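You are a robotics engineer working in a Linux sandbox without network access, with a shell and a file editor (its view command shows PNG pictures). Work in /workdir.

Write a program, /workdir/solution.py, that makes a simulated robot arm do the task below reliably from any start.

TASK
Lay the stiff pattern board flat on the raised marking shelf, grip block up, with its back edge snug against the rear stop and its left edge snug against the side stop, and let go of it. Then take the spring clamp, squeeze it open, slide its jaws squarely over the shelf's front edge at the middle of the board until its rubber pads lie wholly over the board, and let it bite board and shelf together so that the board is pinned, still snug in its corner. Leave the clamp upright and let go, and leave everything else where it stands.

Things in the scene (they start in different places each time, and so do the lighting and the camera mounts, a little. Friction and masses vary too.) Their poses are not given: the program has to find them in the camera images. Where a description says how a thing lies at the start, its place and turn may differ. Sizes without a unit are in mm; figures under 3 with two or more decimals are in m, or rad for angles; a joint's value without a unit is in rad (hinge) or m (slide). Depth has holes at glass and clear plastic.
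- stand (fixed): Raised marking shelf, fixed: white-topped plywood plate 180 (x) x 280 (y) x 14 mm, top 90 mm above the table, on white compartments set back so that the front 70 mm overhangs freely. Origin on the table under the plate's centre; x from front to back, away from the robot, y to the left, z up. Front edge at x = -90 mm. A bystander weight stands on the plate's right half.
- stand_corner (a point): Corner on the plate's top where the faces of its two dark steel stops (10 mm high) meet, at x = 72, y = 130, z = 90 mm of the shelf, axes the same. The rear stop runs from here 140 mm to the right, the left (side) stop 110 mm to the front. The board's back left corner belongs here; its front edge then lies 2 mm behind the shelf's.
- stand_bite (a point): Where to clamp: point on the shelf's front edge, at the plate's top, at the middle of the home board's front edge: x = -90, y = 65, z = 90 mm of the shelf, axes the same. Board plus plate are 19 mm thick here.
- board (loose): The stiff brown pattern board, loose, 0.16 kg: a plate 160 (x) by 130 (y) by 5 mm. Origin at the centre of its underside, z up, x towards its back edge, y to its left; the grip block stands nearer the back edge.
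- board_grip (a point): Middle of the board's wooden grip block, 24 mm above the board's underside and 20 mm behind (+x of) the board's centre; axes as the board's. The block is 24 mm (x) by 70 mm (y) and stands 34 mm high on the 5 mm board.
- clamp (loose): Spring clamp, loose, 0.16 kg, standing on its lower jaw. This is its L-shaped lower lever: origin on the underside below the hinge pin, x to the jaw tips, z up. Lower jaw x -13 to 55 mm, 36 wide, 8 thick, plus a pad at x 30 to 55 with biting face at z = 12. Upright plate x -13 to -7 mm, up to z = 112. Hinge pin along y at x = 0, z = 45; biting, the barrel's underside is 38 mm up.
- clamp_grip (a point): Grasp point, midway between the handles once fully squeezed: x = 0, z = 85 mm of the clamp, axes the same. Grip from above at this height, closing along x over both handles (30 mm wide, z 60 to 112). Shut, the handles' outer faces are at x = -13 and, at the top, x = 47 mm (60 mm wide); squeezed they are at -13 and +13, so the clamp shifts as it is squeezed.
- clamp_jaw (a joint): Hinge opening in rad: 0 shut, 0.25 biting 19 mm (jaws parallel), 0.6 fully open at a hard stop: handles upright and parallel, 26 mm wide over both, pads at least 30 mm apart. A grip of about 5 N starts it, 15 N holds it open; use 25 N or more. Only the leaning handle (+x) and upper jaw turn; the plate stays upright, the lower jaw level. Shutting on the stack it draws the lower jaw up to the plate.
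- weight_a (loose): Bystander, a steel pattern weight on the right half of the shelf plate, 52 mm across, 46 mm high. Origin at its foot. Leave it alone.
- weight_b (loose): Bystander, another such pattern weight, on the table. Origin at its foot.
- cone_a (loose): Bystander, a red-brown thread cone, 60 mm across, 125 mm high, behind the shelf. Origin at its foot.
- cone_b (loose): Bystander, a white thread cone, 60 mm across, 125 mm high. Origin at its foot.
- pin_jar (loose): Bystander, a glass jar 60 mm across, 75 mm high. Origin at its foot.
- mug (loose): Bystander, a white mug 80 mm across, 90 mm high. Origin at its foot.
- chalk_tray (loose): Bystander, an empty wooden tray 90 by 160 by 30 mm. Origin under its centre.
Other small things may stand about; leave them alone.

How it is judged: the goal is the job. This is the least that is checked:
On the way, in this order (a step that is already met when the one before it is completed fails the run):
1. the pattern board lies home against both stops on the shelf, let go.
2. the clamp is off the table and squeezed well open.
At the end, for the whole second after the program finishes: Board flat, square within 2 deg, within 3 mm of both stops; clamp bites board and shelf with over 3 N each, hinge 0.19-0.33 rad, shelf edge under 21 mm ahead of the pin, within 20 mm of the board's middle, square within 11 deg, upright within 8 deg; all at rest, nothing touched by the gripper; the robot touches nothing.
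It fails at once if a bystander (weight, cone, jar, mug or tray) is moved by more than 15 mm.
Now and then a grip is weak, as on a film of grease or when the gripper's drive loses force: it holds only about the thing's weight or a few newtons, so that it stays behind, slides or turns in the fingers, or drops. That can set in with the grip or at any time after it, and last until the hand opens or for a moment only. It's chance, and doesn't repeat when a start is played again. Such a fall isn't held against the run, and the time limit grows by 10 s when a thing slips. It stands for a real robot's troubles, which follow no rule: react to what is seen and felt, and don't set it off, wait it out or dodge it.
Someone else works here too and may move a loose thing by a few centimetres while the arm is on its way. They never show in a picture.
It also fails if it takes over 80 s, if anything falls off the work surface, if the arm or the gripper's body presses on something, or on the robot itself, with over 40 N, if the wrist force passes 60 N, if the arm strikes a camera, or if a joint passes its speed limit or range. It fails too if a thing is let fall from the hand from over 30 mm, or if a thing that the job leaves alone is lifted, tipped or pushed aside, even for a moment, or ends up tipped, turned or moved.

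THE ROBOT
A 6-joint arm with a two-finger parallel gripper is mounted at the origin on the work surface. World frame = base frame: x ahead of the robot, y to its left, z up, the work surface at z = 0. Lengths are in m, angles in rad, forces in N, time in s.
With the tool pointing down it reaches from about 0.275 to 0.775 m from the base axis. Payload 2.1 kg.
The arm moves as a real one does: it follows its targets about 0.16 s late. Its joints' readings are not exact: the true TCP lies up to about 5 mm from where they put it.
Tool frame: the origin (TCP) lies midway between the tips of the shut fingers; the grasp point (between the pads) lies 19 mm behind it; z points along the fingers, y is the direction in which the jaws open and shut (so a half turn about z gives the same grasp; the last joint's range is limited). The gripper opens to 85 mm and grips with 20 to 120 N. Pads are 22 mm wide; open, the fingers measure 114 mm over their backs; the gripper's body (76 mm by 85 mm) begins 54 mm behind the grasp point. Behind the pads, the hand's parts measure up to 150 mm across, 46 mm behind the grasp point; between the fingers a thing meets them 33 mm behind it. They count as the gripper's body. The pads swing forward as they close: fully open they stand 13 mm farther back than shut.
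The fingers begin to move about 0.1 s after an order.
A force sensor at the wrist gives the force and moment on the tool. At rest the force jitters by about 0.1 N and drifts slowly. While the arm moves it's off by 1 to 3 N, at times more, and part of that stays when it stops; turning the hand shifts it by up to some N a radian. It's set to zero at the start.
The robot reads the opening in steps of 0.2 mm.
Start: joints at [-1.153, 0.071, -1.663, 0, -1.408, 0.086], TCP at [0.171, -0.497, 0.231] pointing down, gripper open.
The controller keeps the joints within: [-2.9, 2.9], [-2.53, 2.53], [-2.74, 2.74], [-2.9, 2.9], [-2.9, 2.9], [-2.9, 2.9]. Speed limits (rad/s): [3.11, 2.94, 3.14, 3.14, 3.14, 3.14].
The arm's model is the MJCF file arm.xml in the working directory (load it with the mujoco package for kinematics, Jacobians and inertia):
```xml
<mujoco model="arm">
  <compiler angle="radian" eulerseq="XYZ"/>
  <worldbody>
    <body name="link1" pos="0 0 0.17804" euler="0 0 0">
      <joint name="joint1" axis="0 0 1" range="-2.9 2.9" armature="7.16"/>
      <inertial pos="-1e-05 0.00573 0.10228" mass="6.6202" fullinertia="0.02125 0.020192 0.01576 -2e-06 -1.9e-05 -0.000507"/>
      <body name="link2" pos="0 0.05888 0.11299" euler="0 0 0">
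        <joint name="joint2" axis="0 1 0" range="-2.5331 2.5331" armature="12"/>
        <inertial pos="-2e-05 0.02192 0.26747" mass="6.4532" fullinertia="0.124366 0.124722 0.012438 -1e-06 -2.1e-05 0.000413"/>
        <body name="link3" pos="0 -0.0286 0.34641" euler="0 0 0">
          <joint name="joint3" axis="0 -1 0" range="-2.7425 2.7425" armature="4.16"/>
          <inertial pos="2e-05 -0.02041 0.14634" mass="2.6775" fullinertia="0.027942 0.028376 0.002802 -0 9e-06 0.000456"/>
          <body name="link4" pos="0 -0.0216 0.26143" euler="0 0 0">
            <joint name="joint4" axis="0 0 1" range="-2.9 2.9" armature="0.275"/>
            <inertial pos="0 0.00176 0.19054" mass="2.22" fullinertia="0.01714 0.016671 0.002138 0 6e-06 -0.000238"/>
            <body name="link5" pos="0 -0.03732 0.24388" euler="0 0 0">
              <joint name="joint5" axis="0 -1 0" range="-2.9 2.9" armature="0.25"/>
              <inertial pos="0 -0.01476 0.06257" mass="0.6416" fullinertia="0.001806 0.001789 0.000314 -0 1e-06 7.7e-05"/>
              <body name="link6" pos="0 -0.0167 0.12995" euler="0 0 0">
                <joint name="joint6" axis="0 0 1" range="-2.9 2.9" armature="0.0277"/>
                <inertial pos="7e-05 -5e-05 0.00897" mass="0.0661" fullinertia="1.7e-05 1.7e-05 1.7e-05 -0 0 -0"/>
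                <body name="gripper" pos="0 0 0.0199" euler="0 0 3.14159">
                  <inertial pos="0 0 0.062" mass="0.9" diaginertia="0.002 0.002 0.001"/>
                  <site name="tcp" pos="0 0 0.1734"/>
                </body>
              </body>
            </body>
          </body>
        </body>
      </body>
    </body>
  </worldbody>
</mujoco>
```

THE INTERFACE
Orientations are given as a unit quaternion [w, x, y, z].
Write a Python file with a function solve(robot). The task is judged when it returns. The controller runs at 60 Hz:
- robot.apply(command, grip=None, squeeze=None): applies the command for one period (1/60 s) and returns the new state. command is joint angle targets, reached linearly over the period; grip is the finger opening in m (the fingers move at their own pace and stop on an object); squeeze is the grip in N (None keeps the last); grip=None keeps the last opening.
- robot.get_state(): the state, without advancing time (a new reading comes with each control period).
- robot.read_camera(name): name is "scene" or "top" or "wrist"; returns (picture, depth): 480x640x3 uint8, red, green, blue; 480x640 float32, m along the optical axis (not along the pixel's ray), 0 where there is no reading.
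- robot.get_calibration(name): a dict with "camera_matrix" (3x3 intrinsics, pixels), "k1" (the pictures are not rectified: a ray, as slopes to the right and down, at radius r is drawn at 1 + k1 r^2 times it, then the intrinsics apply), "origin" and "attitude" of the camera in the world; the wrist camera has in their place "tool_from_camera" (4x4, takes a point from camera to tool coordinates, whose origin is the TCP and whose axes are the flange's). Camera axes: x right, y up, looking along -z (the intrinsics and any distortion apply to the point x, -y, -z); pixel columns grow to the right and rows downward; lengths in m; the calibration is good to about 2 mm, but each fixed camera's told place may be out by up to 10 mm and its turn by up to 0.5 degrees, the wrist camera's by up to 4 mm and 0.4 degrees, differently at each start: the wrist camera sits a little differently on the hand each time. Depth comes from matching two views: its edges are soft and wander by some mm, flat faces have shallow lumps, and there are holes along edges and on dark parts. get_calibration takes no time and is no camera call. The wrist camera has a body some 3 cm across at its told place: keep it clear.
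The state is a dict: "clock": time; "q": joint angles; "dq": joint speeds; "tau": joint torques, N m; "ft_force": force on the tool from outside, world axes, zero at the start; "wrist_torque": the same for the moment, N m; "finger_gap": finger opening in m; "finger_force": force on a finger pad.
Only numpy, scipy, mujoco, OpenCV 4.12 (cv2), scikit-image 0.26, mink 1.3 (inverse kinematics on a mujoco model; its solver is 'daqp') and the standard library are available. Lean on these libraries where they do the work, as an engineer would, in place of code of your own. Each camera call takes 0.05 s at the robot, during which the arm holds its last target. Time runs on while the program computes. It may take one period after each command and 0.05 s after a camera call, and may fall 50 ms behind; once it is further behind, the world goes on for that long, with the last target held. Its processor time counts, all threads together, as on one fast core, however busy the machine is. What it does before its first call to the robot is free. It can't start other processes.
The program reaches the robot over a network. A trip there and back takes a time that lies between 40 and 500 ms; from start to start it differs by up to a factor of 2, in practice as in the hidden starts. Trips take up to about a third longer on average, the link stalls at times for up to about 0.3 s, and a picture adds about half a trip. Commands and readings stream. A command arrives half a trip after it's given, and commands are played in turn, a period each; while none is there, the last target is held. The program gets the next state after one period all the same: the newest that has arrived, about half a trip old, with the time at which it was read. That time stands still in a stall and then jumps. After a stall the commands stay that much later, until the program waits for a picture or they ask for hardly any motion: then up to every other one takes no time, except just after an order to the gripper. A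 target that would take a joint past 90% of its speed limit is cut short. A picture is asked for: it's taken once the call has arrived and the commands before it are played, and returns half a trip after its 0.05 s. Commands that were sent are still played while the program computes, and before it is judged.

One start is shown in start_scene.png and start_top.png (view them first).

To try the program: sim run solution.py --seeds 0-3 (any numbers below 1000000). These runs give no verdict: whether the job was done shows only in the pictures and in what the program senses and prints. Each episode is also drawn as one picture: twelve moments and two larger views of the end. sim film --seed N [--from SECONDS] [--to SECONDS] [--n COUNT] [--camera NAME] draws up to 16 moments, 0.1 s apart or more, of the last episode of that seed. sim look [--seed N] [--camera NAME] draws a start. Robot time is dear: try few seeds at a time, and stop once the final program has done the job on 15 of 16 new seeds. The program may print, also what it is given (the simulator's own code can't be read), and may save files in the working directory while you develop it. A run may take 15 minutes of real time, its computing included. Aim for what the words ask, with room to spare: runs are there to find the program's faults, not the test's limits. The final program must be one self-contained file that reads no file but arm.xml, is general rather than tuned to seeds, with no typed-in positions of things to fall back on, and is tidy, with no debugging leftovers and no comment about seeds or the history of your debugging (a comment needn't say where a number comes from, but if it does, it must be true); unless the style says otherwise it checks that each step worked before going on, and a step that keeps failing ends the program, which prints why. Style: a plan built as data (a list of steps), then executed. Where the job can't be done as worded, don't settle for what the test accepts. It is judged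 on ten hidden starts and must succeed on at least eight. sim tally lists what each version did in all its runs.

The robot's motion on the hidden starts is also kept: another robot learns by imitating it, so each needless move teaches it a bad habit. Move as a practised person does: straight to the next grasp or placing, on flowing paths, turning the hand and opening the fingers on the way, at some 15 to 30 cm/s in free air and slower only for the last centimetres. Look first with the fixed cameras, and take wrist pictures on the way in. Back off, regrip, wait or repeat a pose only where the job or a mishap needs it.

View /workdir/start_scene.png

View /workdir/start_top.png

```bash
cd /workdir; ls -la; cat arm.xml | head -5; sim --help; sim run --help; sim film --help; sim look --help; nproc; python -V
```

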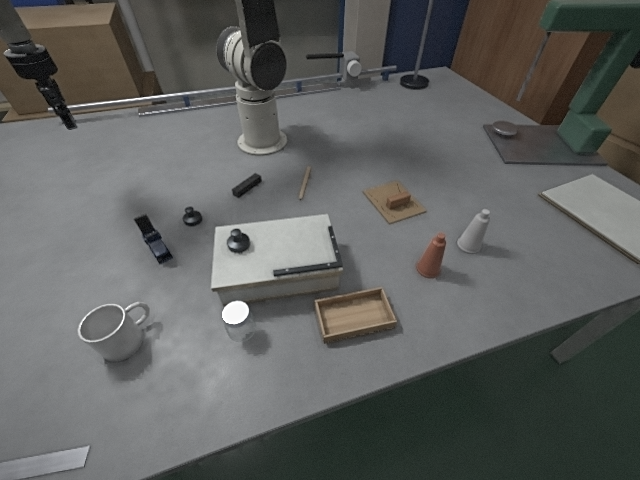

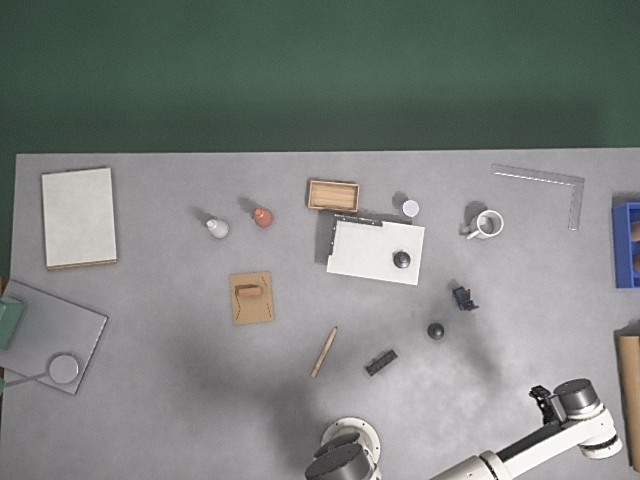

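```text
total 784
drwxr-xr-x  3 agent agent   4096 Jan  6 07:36 .
drwxr-xr-x 23 root  root    4096 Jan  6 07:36 ..
-rw-r--r--  1 agent agent   2074 Jan  1  1970 arm.xml
drwxr-xr-x  2 agent agent   4096 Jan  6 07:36 pics
-rw-r--r--  1 agent agent 388244 Jan  1  1970 start_scene.png
-rw-r--r--  1 agent agent 395878 Jan  1  1970 start_top.png
<mujoco model="arm">
  <compiler angle="radian" eulerseq="XYZ"/>
  <worldbody>
    <body name="link1" pos="0 0 0.17804" euler="0 0 0">
      <joint name="joint1" axis="0 0 1" range="-2.9 2.9" armature="7.16"/>
usage: sim [-h] {run,look,film,tally} ...

positional arguments:
  {run,look,film,tally}

options:
  -h, --help            show this help message and exit
usage: sim run [-h] [--seeds SEEDS] [--film] program

positional arguments:
  program

options:
  -h, --help     show this help message and exit
  --seeds SEEDS
  --film
usage: sim film [-h] [--seed SEED] [--from START] [--to STOP] [--n N]
                [--camera CAMERA]

options:
  -h, --help       show this help message and exit
  --seed SEED
  --from START
  --to STOP
  --n N
  --camera CAMERA
usage: sim look [-h] [--seed SEED] [--camera CAMERA]

options:
  -h, --help       show this help message and exit
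  --seed SEED
  --camera CAMERA
4
Python 3.13.15
```

```bash
cd /workdir; mkdir -p data; cat > grab.py <<'E'
import numpy as np, pickle, time, os
def solve(robot):
    d={}
    s=robot.get_state(); print(s)
    for n in ("top","scene","wrist"):
        t=robot.get_state()['clock']
        d[n]=robot.read_camera(n); d[n+'_cal']=robot.get_calibration(n)
        print(n,t,robot.get_state()['clock'],d[n+'_cal'])
    d['top2']=robot.read_camera('top')
    d['state']=s
    k=len([f for f in os.listdir('data') if f.startswith('g')])
    pickle.dump(d,open(f'data/g{k}_{os.getpid()}.pkl','wb'))
E
time sim run grab.py --seeds 0-5; ls data pics; sim look --seed 1 --camera wrist
```

```text
seed 0: ran (2.19 s)
  peaks (forces smoothed over 0.04 s; joint_speed as a share of its limit): {'wrist_N': 0.02, 'joint_speed': 0.0}
  printed:
    {'clock': 0.0, 'q': array([-1.15351113e+00,  7.09423211e-02, -1.66331569e+00,  7.38641604e-05,
           -1.40770732e+00,  8.64715777e-02]), 'dq': array([ 0.00142742, -0.00074011, -0.00247494, -0.00083731, -0.00129689,
            0.00039406]), 'tau': array([ 2.68245275e-03, -2.41640870e+01,  2.39562918e+01, -7.85817172e-01,
           -6.58470482e-03,  2.29117483e-03]), 'ft_force': array([0., 0., 0.]), 'wrist_torque': array([-3.40108678e-05, -4.78543776e-04,  2.89476107e-04]), 'finger_force': 0.0, 'finger_gap': 0.08543200000000001}
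    top 0.0 0.1667 {'camera_matrix': array([[499.4900937 ,   0.        , 331.42348136],
           [  0.        , 499.4900937 , 246.591825  ],
           [  0.        ,   0.        ,   1.        ]]), 'k1': 0.02449338051653598, 'origin': array([0.47378989, 0.02672407, 1.59260767]), 'attitude': array([-0.70272326, -0.03293805,  0.03381913,  0.70989532])}
    scene 0.1667 0.375 {'camera_matrix': array([[318.95536037,   0.        , 322.28647028],
           [  0.        , 318.95536037, 235.07341761],
           [  0.        ,   0.        ,   1.        ]]), 'k1': 0.02015656211457111, 'origin': array([ 1.10869531, -0.11741983,  0.65643712]), 'attitude': array([0.74649637, 0.29224102, 0.21415261, 0.55810125])}
    wrist 0.375 0.6167 {'camera_matrix': array([[403.82147738,   0.        , 326.49524025],
           [  0.        , 403.82147738, 243.17276135],
           [  0.        ,   0.        ,   1.        ]]), 'k1': -0.079788122708305, 'tool_from_camera': array([[-1.76013751e-03,  9.50175425e-01,  3.11710704e-01,
             8.05860357e-02],
           [ 9.99998403e-01,  1.57633512e-03,  8.41613083e-04,
             1.74071771e-03],
           [ 3.08319538e-04,  3.11711688e-01, -9.50176683e-01,
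            -1.43165235e-01],
           [ 0.00000000e+00,  0.00000000e+00,  0.00000000e+00,
             1.00000000e+00]])}
seed 1: ran (2.04 s)
  peaks (forces smoothed over 0.04 s; joint_speed as a share of its limit): {'wrist_N': 0.02, 'joint_speed': 0.0}
  printed:
    {'clock': 0.0, 'q': array([-1.15349791e+00,  7.09544304e-02, -1.66333412e+00,  6.07117737e-05,
           -1.40770359e+00,  8.65065275e-02]), 'dq': array([-3.01596949e-04,  4.78732952e-04, -2.10617025e-03,  9.92354172e-05,
            3.51443420e-03,  2.57569085e-03]), 'tau': array([ 3.91652273e-03, -2.41715495e+01,  2.39591084e+01, -7.84972045e-01,
           -2.96158825e-04,  5.31430878e-03]), 'ft_force': array([0., 0., 0.]), 'wrist_torque': array([0.00554659, 0.00369752, 0.00209002]), 'finger_force': 0.0, 'finger_gap': 0.08543200000000001}
    top 0.0 0.1417 {'camera_matrix': array([[499.4900937 ,   0.        , 331.42348136],
           [  0.        , 499.4900937 , 246.591825  ],
           [  0.        ,   0.        ,   1.        ]]), 'k1': 0.02449338051653598, 'origin': array([0.45044789, 0.03848788, 1.61114343]), 'attitude': array([-0.69890701, -0.037134  ,  0.03407501,  0.71343462])}
    scene 0.1417 0.3333 {'camera_matrix': array([[318.95536037,   0.        , 322.28647028],
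           [  0.        , 318.95536037, 235.07341761],
           [  0.        ,   0.        ,   1.        ]]), 'k1': 0.02015656211457111, 'origin': array([ 1.11362766, -0.13992168,  0.61579027]), 'attitude': array([0.75395254, 0.31214828, 0.21675752, 0.53584998])}
    wrist 0.3333 0.5083 {'camera_matrix': array([[403.82147738,   0.        , 326.49524025],
           [  0.        , 403.82147738, 243.17276135],
           [  0.        ,   0.        ,   1.        ]]), 'k1': -0.079788122708305, 'tool_from_camera': array([[-1.76013751e-03,  9.50175425e-01,  3.11710704e-01,
             8.05856345e-02],
           [ 9.99998403e-01,  1.57633512e-03,  8.41613083e-04,
             1.74316786e-03],
           [ 3.08319538e-04,  3.11711688e-01, -9.50176683e-01,
            -1.43162971e-01],
           [ 0.00000000e+00,  0.00000000e+00,  0.00000000e+00,
             1.00000000e+00]])}
seed 2: ran (2.28 s)
  peaks (forces smoothed over 0.04 s; joint_speed as a share of its limit): {'wrist_N': 0.02, 'joint_speed': 0.0}
  printed:
    {'clock': 0.0, 'q': array([-1.15348013e+00,  7.09548827e-02, -1.66332562e+00,  7.26319848e-05,
           -1.40771797e+00,  8.65171281e-02]), 'dq': array([-0.00061339, -0.00108233,  0.00161892,  0.00110541,  0.00230292,
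           -0.00144443]), 'tau': array([ 2.70289640e-03, -2.41765658e+01,  2.39560694e+01, -7.85930620e-01,
           -6.06833083e-03, -4.08442242e-03]), 'ft_force': array([0., 0., 0.]), 'wrist_torque': array([-8.51465182e-05,  8.05798998e-04,  6.07647748e-04]), 'finger_force': 0.0, 'finger_gap': 0.08543200000000001}
    top 0.0 0.2333 {'camera_matrix': array([[499.4900937 ,   0.        , 331.42348136],
           [  0.        , 499.4900937 , 246.591825  ],
           [  0.        ,   0.        ,   1.        ]]), 'k1': 0.02449338051653598, 'origin': array([0.46522124, 0.05304946, 1.62249151]), 'attitude': array([ 0.71057457,  0.02889207, -0.04192731, -0.70177713])}
    scene 0.2333 0.4583 {'camera_matrix': array([[318.95536037,   0.        , 322.28647028],
           [  0.        , 318.95536037, 235.07341761],
           [  0.        ,   0.        ,   1.        ]]), 'k1': 0.02015656211457111, 'origin': array([ 1.12612321, -0.10665297,  0.63731935]), 'attitude': array([0.74210028, 0.28708893, 0.22634363, 0.56181463])}
    wrist 0.4583 0.7167 {'camera_matrix': array([[403.82147738,   0.        , 326.49524025],
           [  0.        , 403.82147738, 243.17276135],
           [  0.        ,   0.        ,   1.        ]]), 'k1': -0.079788122708305, 'tool_from_camera': array([[-1.76013751e-03,  9.50175425e-01,  3.11710704e-01,
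             8.05896062e-02],
           [ 9.99998403e-01,  1.57633512e-03,  8.41613083e-04,
             1.74261882e-03],
           [ 3.08319538e-04,  3.11711688e-01, -9.50176683e-01,
            -1.43158467e-01],
           [ 0.00000000e+00,  0.00000000e+00,  0.00000000e+00,
             1.00000000e+00]])}
seed 3: ran (2.21 s)
  peaks (forces smoothed over 0.04 s; joint_speed as a share of its limit): {'wrist_N': 0.02, 'joint_speed': 0.0}
  printed:
    {'clock': 0.0, 'q': array([-1.15349294e+00,  7.09525052e-02, -1.66333882e+00,  7.11303874e-05,
           -1.40768581e+00,  8.64995653e-02]), 'dq': array([-0.00102516,  0.00128723,  0.00030256,  0.00160312,  0.00029397,
           -0.00085727]), 'tau': array([-2.06011156e-03, -2.41849937e+01,  2.39547873e+01, -7.79546105e-01,
           -3.38290456e-03, -8.01241159e-04]), 'ft_force': array([0., 0., 0.]), 'wrist_torque': array([-0.00436653,  0.00068392,  0.00332871]), 'finger_force': 0.0, 'finger_gap': 0.08543200000000001}
    top 0.0 0.1667 {'camera_matrix': array([[499.4900937 ,   0.        , 331.42348136],
           [  0.        , 499.4900937 , 246.591825  ],
           [  0.        ,   0.        ,   1.        ]]), 'k1': 0.02449338051653598, 'origin': array([0.47883701, 0.0372997 , 1.62033599]), 'attitude': array([ 0.71482566,  0.02804582, -0.02540861, -0.69827796])}
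    scene 0.1667 0.375 {'camera_matrix': array([[318.95536037,   0.        , 322.28647028],
           [  0.        , 318.95536037, 235.07341761],
           [  0.        ,   0.        ,   1.        ]]), 'k1': 0.02015656211457111, 'origin': array([ 1.12724721, -0.12257736,  0.63980496]), 'attitude': array([0.74690161, 0.29081981, 0.22046687, 0.55583827])}
    wrist 0.375 0.625 {'camera_matrix': array([[403.82147738,   0.        , 326.49524025],
           [  0.        , 403.82147738, 243.17276135],
           [  0.        ,   0.        ,   1.        ]]), 'k1': -0.079788122708305, 'tool_from_camera': array([[-1.76013751e-03,  9.50175425e-01,  3.11710704e-01,
             8.05867149e-02],
           [ 9.99998403e-01,  1.57633512e-03,  8.41613083e-04,
             1.74104218e-03],
           [ 3.08319538e-04,  3.11711688e-01, -9.50176683e-01,
            -1.43163998e-01],
           [ 0.00000000e+00,  0.00000000e+00,  0.00000000e+00,
             1.00000000e+00]])}
seed 4: ran (2.19 s)
  peaks (forces smoothed over 0.04 s; joint_speed as a share of its limit): {'wrist_N': 0.02, 'joint_speed': 0.0}
  printed:
    {'clock': 0.0, 'q': array([-1.15349480e+00,  7.09549867e-02, -1.66332935e+00,  8.17252927e-05,
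           -1.40770084e+00,  8.64986646e-02]), 'dq': array([-9.61408447e-05,  6.30049809e-04, -6.82246621e-04, -9.12761756e-04,
           -3.66106995e-04,  9.88817429e-04]), 'tau': array([ 1.71044207e-03, -2.41809812e+01,  2.39547618e+01, -7.83673866e-01,
           -1.11576823e-02, -3.09928042e-03]), 'ft_force': array([0., 0., 0.]), 'wrist_torque': array([ 0.00077459, -0.00144874,  0.00677938]), 'finger_force': 0.0, 'finger_gap': 0.08543200000000001}
    top 0.0 0.1833 {'camera_matrix': array([[499.4900937 ,   0.        , 331.42348136],
           [  0.        , 499.4900937 , 246.591825  ],
           [  0.        ,   0.        ,   1.        ]]), 'k1': 0.02449338051653598, 'origin': array([0.45381631, 0.0255798 , 1.61046529]), 'attitude': array([ 0.709611  ,  0.04211204, -0.03220125, -0.70259653])}
    scene 0.1833 0.4167 {'camera_matrix': array([[318.95536037,   0.        , 322.28647028],
           [  0.        , 318.95536037, 235.07341761],
           [  0.        ,   0.        ,   1.        ]]), 'k1': 0.02015656211457111, 'origin': array([ 1.1234886 , -0.09879862,  0.64330713]), 'attitude': array([0.74135473, 0.30345381, 0.23278484, 0.55147092])}
    wrist 0.4167 0.625 {'camera_matrix': array([[403.82147738,   0.        , 326.49524025],
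           [  0.        , 403.82147738, 243.17276135],
           [  0.        ,   0.        ,   1.        ]]), 'k1': -0.079788122708305, 'tool_from_camera': array([[-1.76013751e-03,  9.50175425e-01,  3.11710704e-01,
             8.05843351e-02],
           [ 9.99998403e-01,  1.57633512e-03,  8.41613083e-04,
             1.74451256e-03],
           [ 3.08319538e-04,  3.11711688e-01, -9.50176683e-01,
            -1.43163104e-01],
           [ 0.00000000e+00,  0.00000000e+00,  0.00000000e+00,
             1.00000000e+00]])}
seed 5: ran (2.34 s)
  peaks (forces smoothed over 0.04 s; joint_speed as a share of its limit): {'wrist_N': 0.02, 'joint_speed': 0.0}
  printed:
    {'clock': 0.0, 'q': array([-1.15349195e+00,  7.09409761e-02, -1.66333279e+00,  5.09803527e-05,
           -1.40769833e+00,  8.64820619e-02]), 'dq': array([ 0.00085653,  0.00267675, -0.00119004, -0.00202831,  0.0015585 ,
            0.00035475]), 'tau': array([ 2.27334393e-03, -2.41914113e+01,  2.39490619e+01, -7.81050928e-01,
           -1.26850631e-02,  2.66427280e-03]), 'ft_force': array([0., 0., 0.]), 'wrist_torque': array([-0.00652441, -0.00229471, -0.00055662]), 'finger_force': 0.0, 'finger_gap': 0.08543200000000001}
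    top 0.0 0.1167 {'camera_matrix': array([[499.4900937 ,   0.        , 331.42348136],
           [  0.        , 499.4900937 , 246.591825  ],
           [  0.        ,   0.        ,   1.        ]]), 'k1': 0.02449338051653598, 'origin': array([0.46429444, 0.04842683, 1.60032738]), 'attitude': array([-0.69988369, -0.02753767,  0.03689209,  0.71277168])}
    scene 0.1167 0.5167 {'camera_matrix': array([[318.95536037,   0.        , 322.28647028],
           [  0.        , 318.95536037, 235.07341761],
           [  0.        ,   0.        ,   1.        ]]), 'k1': 0.02015656211457111, 'origin': array([ 1.11704401, -0.1278145 ,  0.64215496]), 'attitude': array([0.74603602, 0.29749946, 0.21451593, 0.55579425])}
    wrist 0.5167 0.75 {'camera_matrix': array([[403.82147738,   0.        , 326.49524025],
           [  0.        , 403.82147738, 243.17276135],
           [  0.        ,   0.        ,   1.        ]]), 'k1': -0.079788122708305, 'tool_from_camera': array([[-1.76013751e-03,  9.50175425e-01,  3.11710704e-01,
             8.05898910e-02],
           [ 9.99998403e-01,  1.57633512e-03,  8.41613083e-04,
             1.74089890e-03],
           [ 3.08319538e-04,  3.11711688e-01, -9.50176683e-01,
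            -1.43160064e-01],
           [ 0.00000000e+00,  0.00000000e+00,  0.00000000e+00,
             1.00000000e+00]])}
6 run
data:
g0_916.pkl
g1_913.pkl
g2_915.pkl
g3_911.pkl
g4_1664.pkl
g5_1667.pkl

pics:
picture: /workdir/pics/look_1.png

real	0m8.714s
user	0m0.029s
sys	0m0.000s
```

```bash
cd /workdir; cat > v1.py <<'E'
import pickle,glob,cv2,numpy as np
from scipy.spatial.transform import Rotation as Ro
def cloud(dep,cal):
    K=cal['camera_matrix'];v,u=np.mgrid[:480,:640]
    xd=(u-K[0,2])/K[0,0];yd=(v-K[1,2])/K[1,1];x,y=xd,yd
    for i in range(6):
        f=1+cal['k1']*(x*x+y*y);x,y=xd/f,yd/f
    P=np.stack([x*dep,-y*dep,-dep],-1)
    R=Ro.from_quat(cal['attitude'],scalar_first=True).as_matrix()
    return P@R.T+cal['origin']
rows=[];rows2=[]
for f in sorted(glob.glob('data/g*')):
    d=pickle.load(open(f,'rb'))
    im,dep=d['top'];P=cloud(dep,d['top_cal'])
    h=cv2.applyColorMap(np.clip((P[...,2]+.02)/.15*255,0,255).astype(np.uint8),cv2.COLORMAP_TURBO);h[dep==0]=0
    c=lambda a:cv2.resize(a[160:420,170:550],None,fx=1.7,fy=1.7,interpolation=cv2.INTER_CUBIC)
    a=[c(im[...,::-1]),c(h)]
    im,dep=d['scene'];P=cloud(dep,d['scene_cal'])
    h=cv2.applyColorMap(np.clip((P[...,2]+.02)/.15*255,0,255).astype(np.uint8),cv2.COLORMAP_TURBO);h[dep==0]=0
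    c=lambda a:cv2.resize(a[130:390,90:470],None,fx=1.7,fy=1.7,interpolation=cv2.INTER_CUBIC)
    rows.append(np.hstack(a));rows2.append(np.hstack([c(im[...,::-1]),c(h)]))
cv2.imwrite('pics/a.png',np.vstack(rows[:3]));cv2.imwrite('pics/b.png',np.vstack(rows[3:]));cv2.imwrite('pics/c.png',np.vstack(rows2[:3]))
E
python v1.py
```

View /workdir/pics/a.png

View /workdir/pics/b.png

View /workdir/pics/c.png

View /workdir/pics/look_1.png

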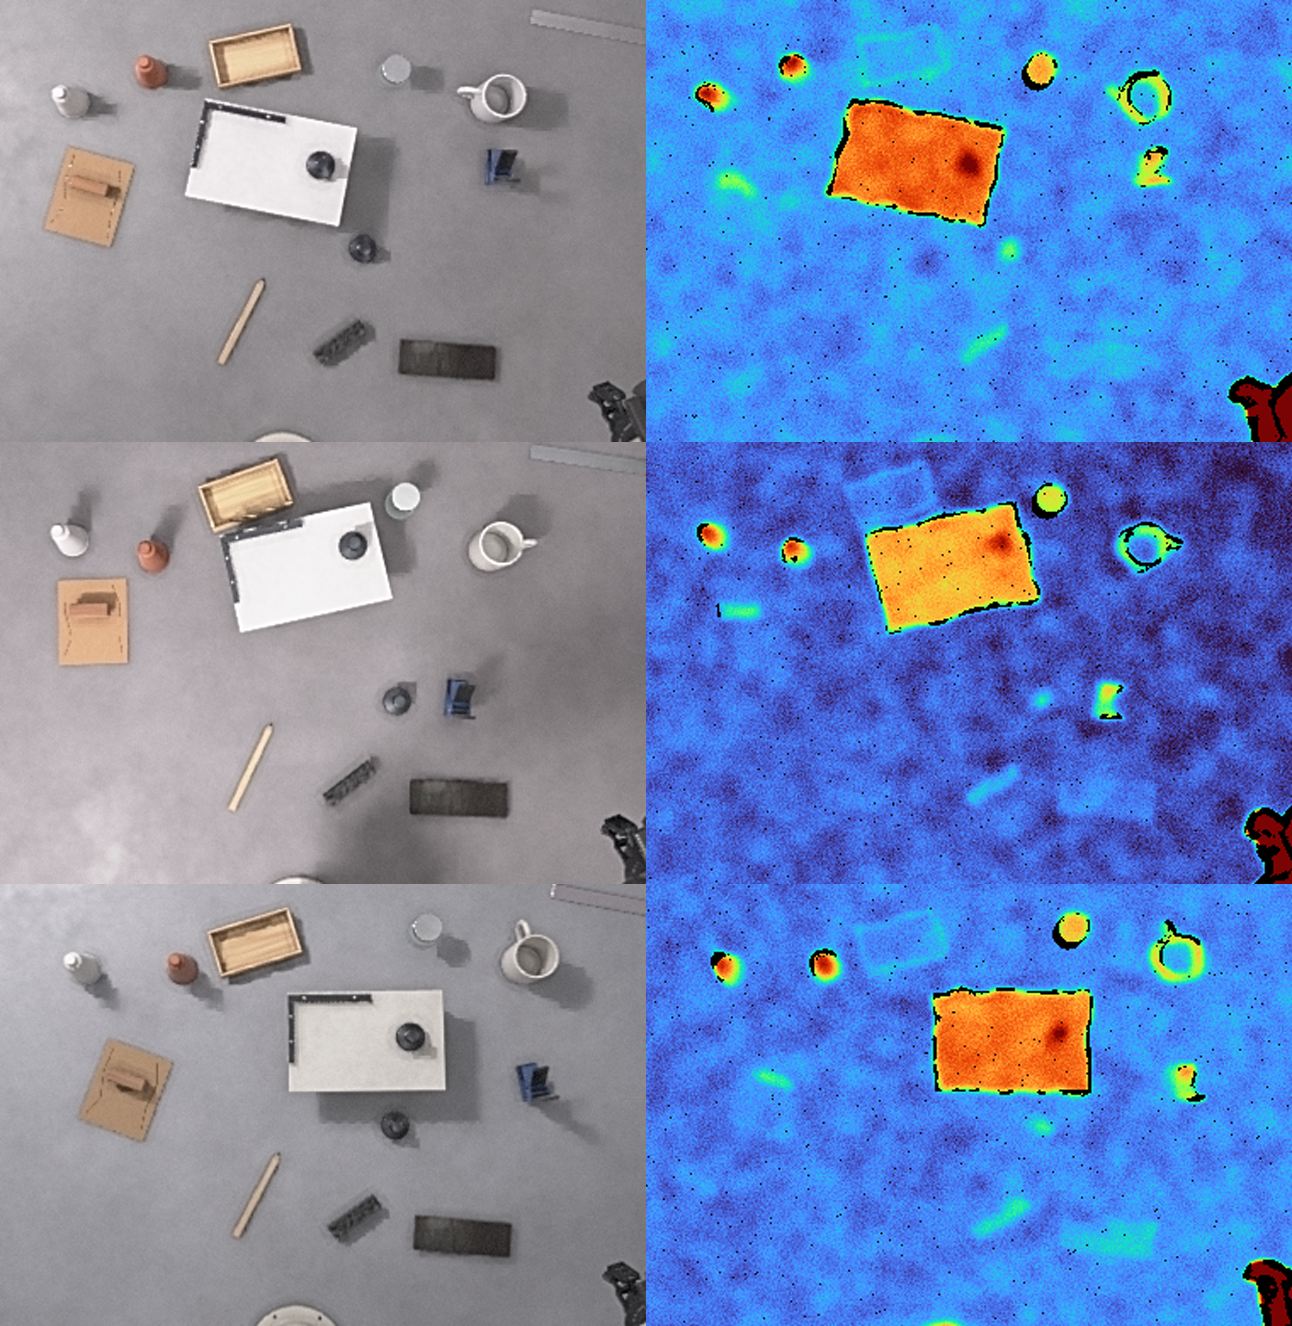

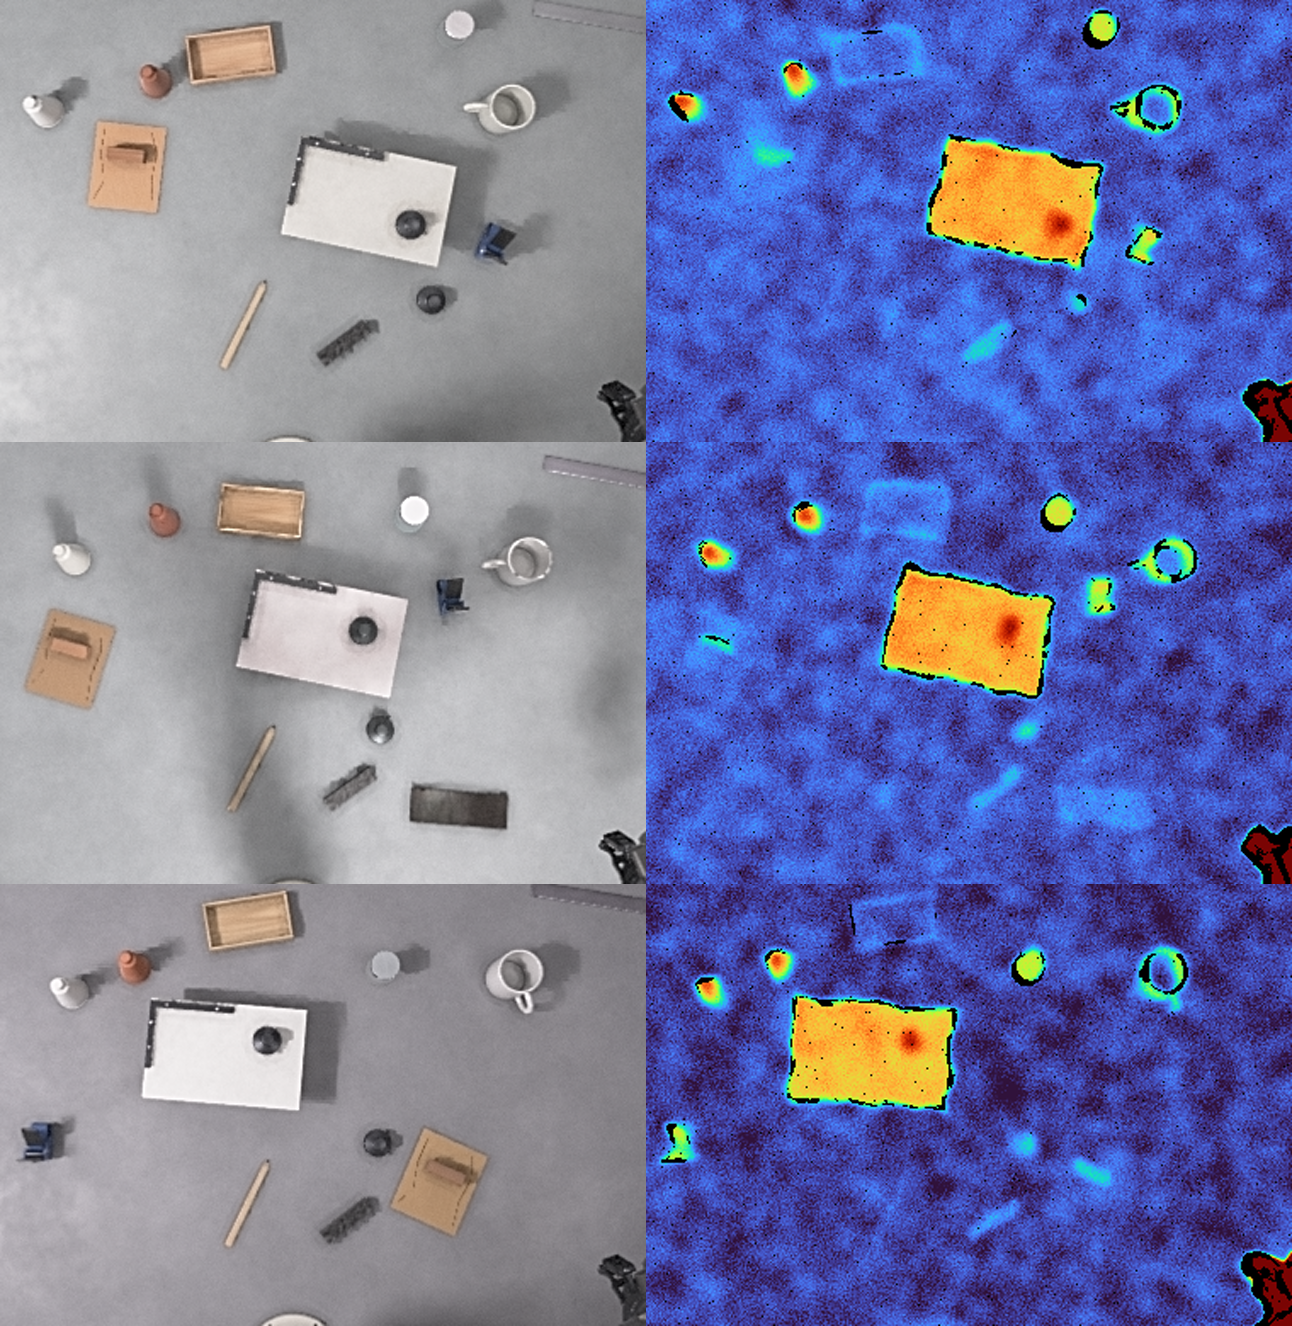

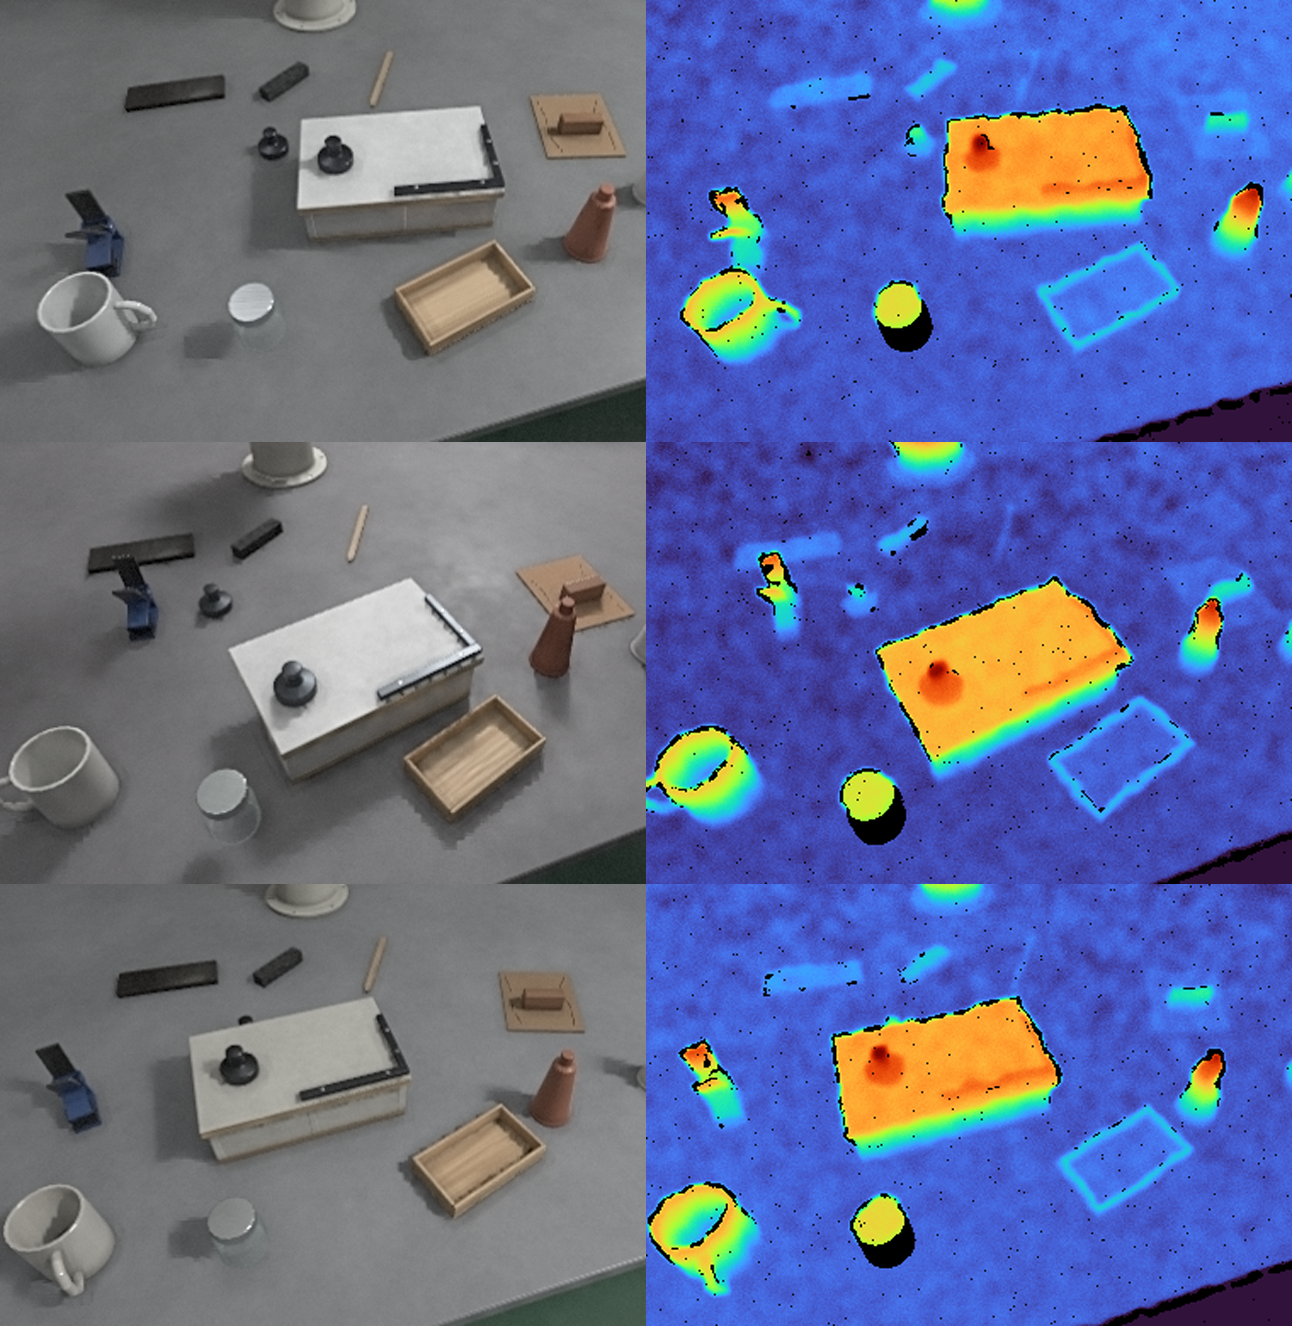

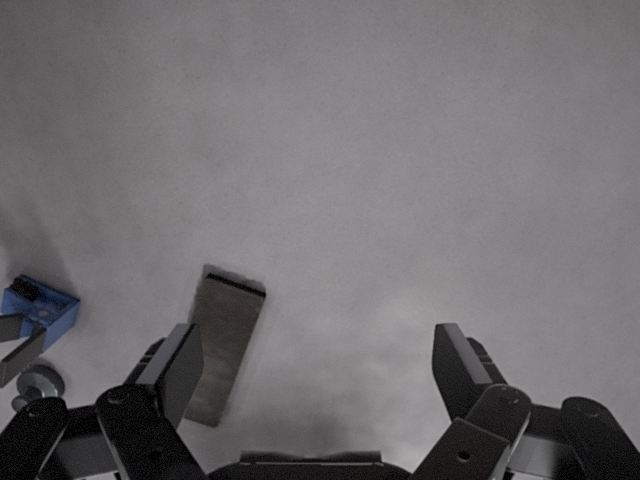

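```bash
cd /workdir; for s in $(seq 10 29); do sim look --seed $s --camera top >/dev/null; done; python - <<'E'
import cv2,numpy as np
ims=[cv2.imread(f'pics/look_{s}.png') for s in range(10,30)]
print(ims[0].shape)
ims=[i[150:420,150:550] for i in ims]
cv2.imwrite('pics/a.png',np.vstack([np.hstack(ims[i:i+4]) for i in range(0,20,4)]))
E
sim tally
```

View /workdir/pics/a.png

```text
(480, 640, 3)
version 1, grab.py: 6 runs, on seeds 0-5; peak wrist force 0 N, highest fall 0 mm, largest shift of a thing to be left alone 0 mm
The program as it stands hasn't run.
[ WARN:0@0.090] global loadsave.cpp:275 findDecoder imread_('pics/look_22.png'): can't open/read file: check file path/integrity
[ WARN:0@0.090] global loadsave.cpp:275 findDecoder imread_('pics/look_23.png'): can't open/read file: check file path/integrity
[ WARN:0@0.090] global loadsave.cpp:275 findDecoder imread_('pics/look_24.png'): can't open/read file: check file path/integrity
[ WARN:0@0.090] global loadsave.cpp:275 findDecoder imread_('pics/look_25.png'): can't open/read file: check file path/integrity
[ WARN:0@0.090] global loadsave.cpp:275 findDecoder imread_('pics/look_26.png'): can't open/read file: check file path/integrity
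[ WARN:0@0.090] global loadsave.cpp:275 findDecoder imread_('pics/look_27.png'): can't open/read file: check file path/integrity
[ WARN:0@0.090] global loadsave.cpp:275 findDecoder imread_('pics/look_28.png'): can't open/read file: check file path/integrity
[ WARN:0@0.090] global loadsave.cpp:275 findDecoder imread_('pics/look_29.png'): can't open/read file: check file path/integrity
Traceback (most recent call last):
  File "<stdin>", line 4, in <module>
TypeError: 'NoneType' object is not subscriptable
```

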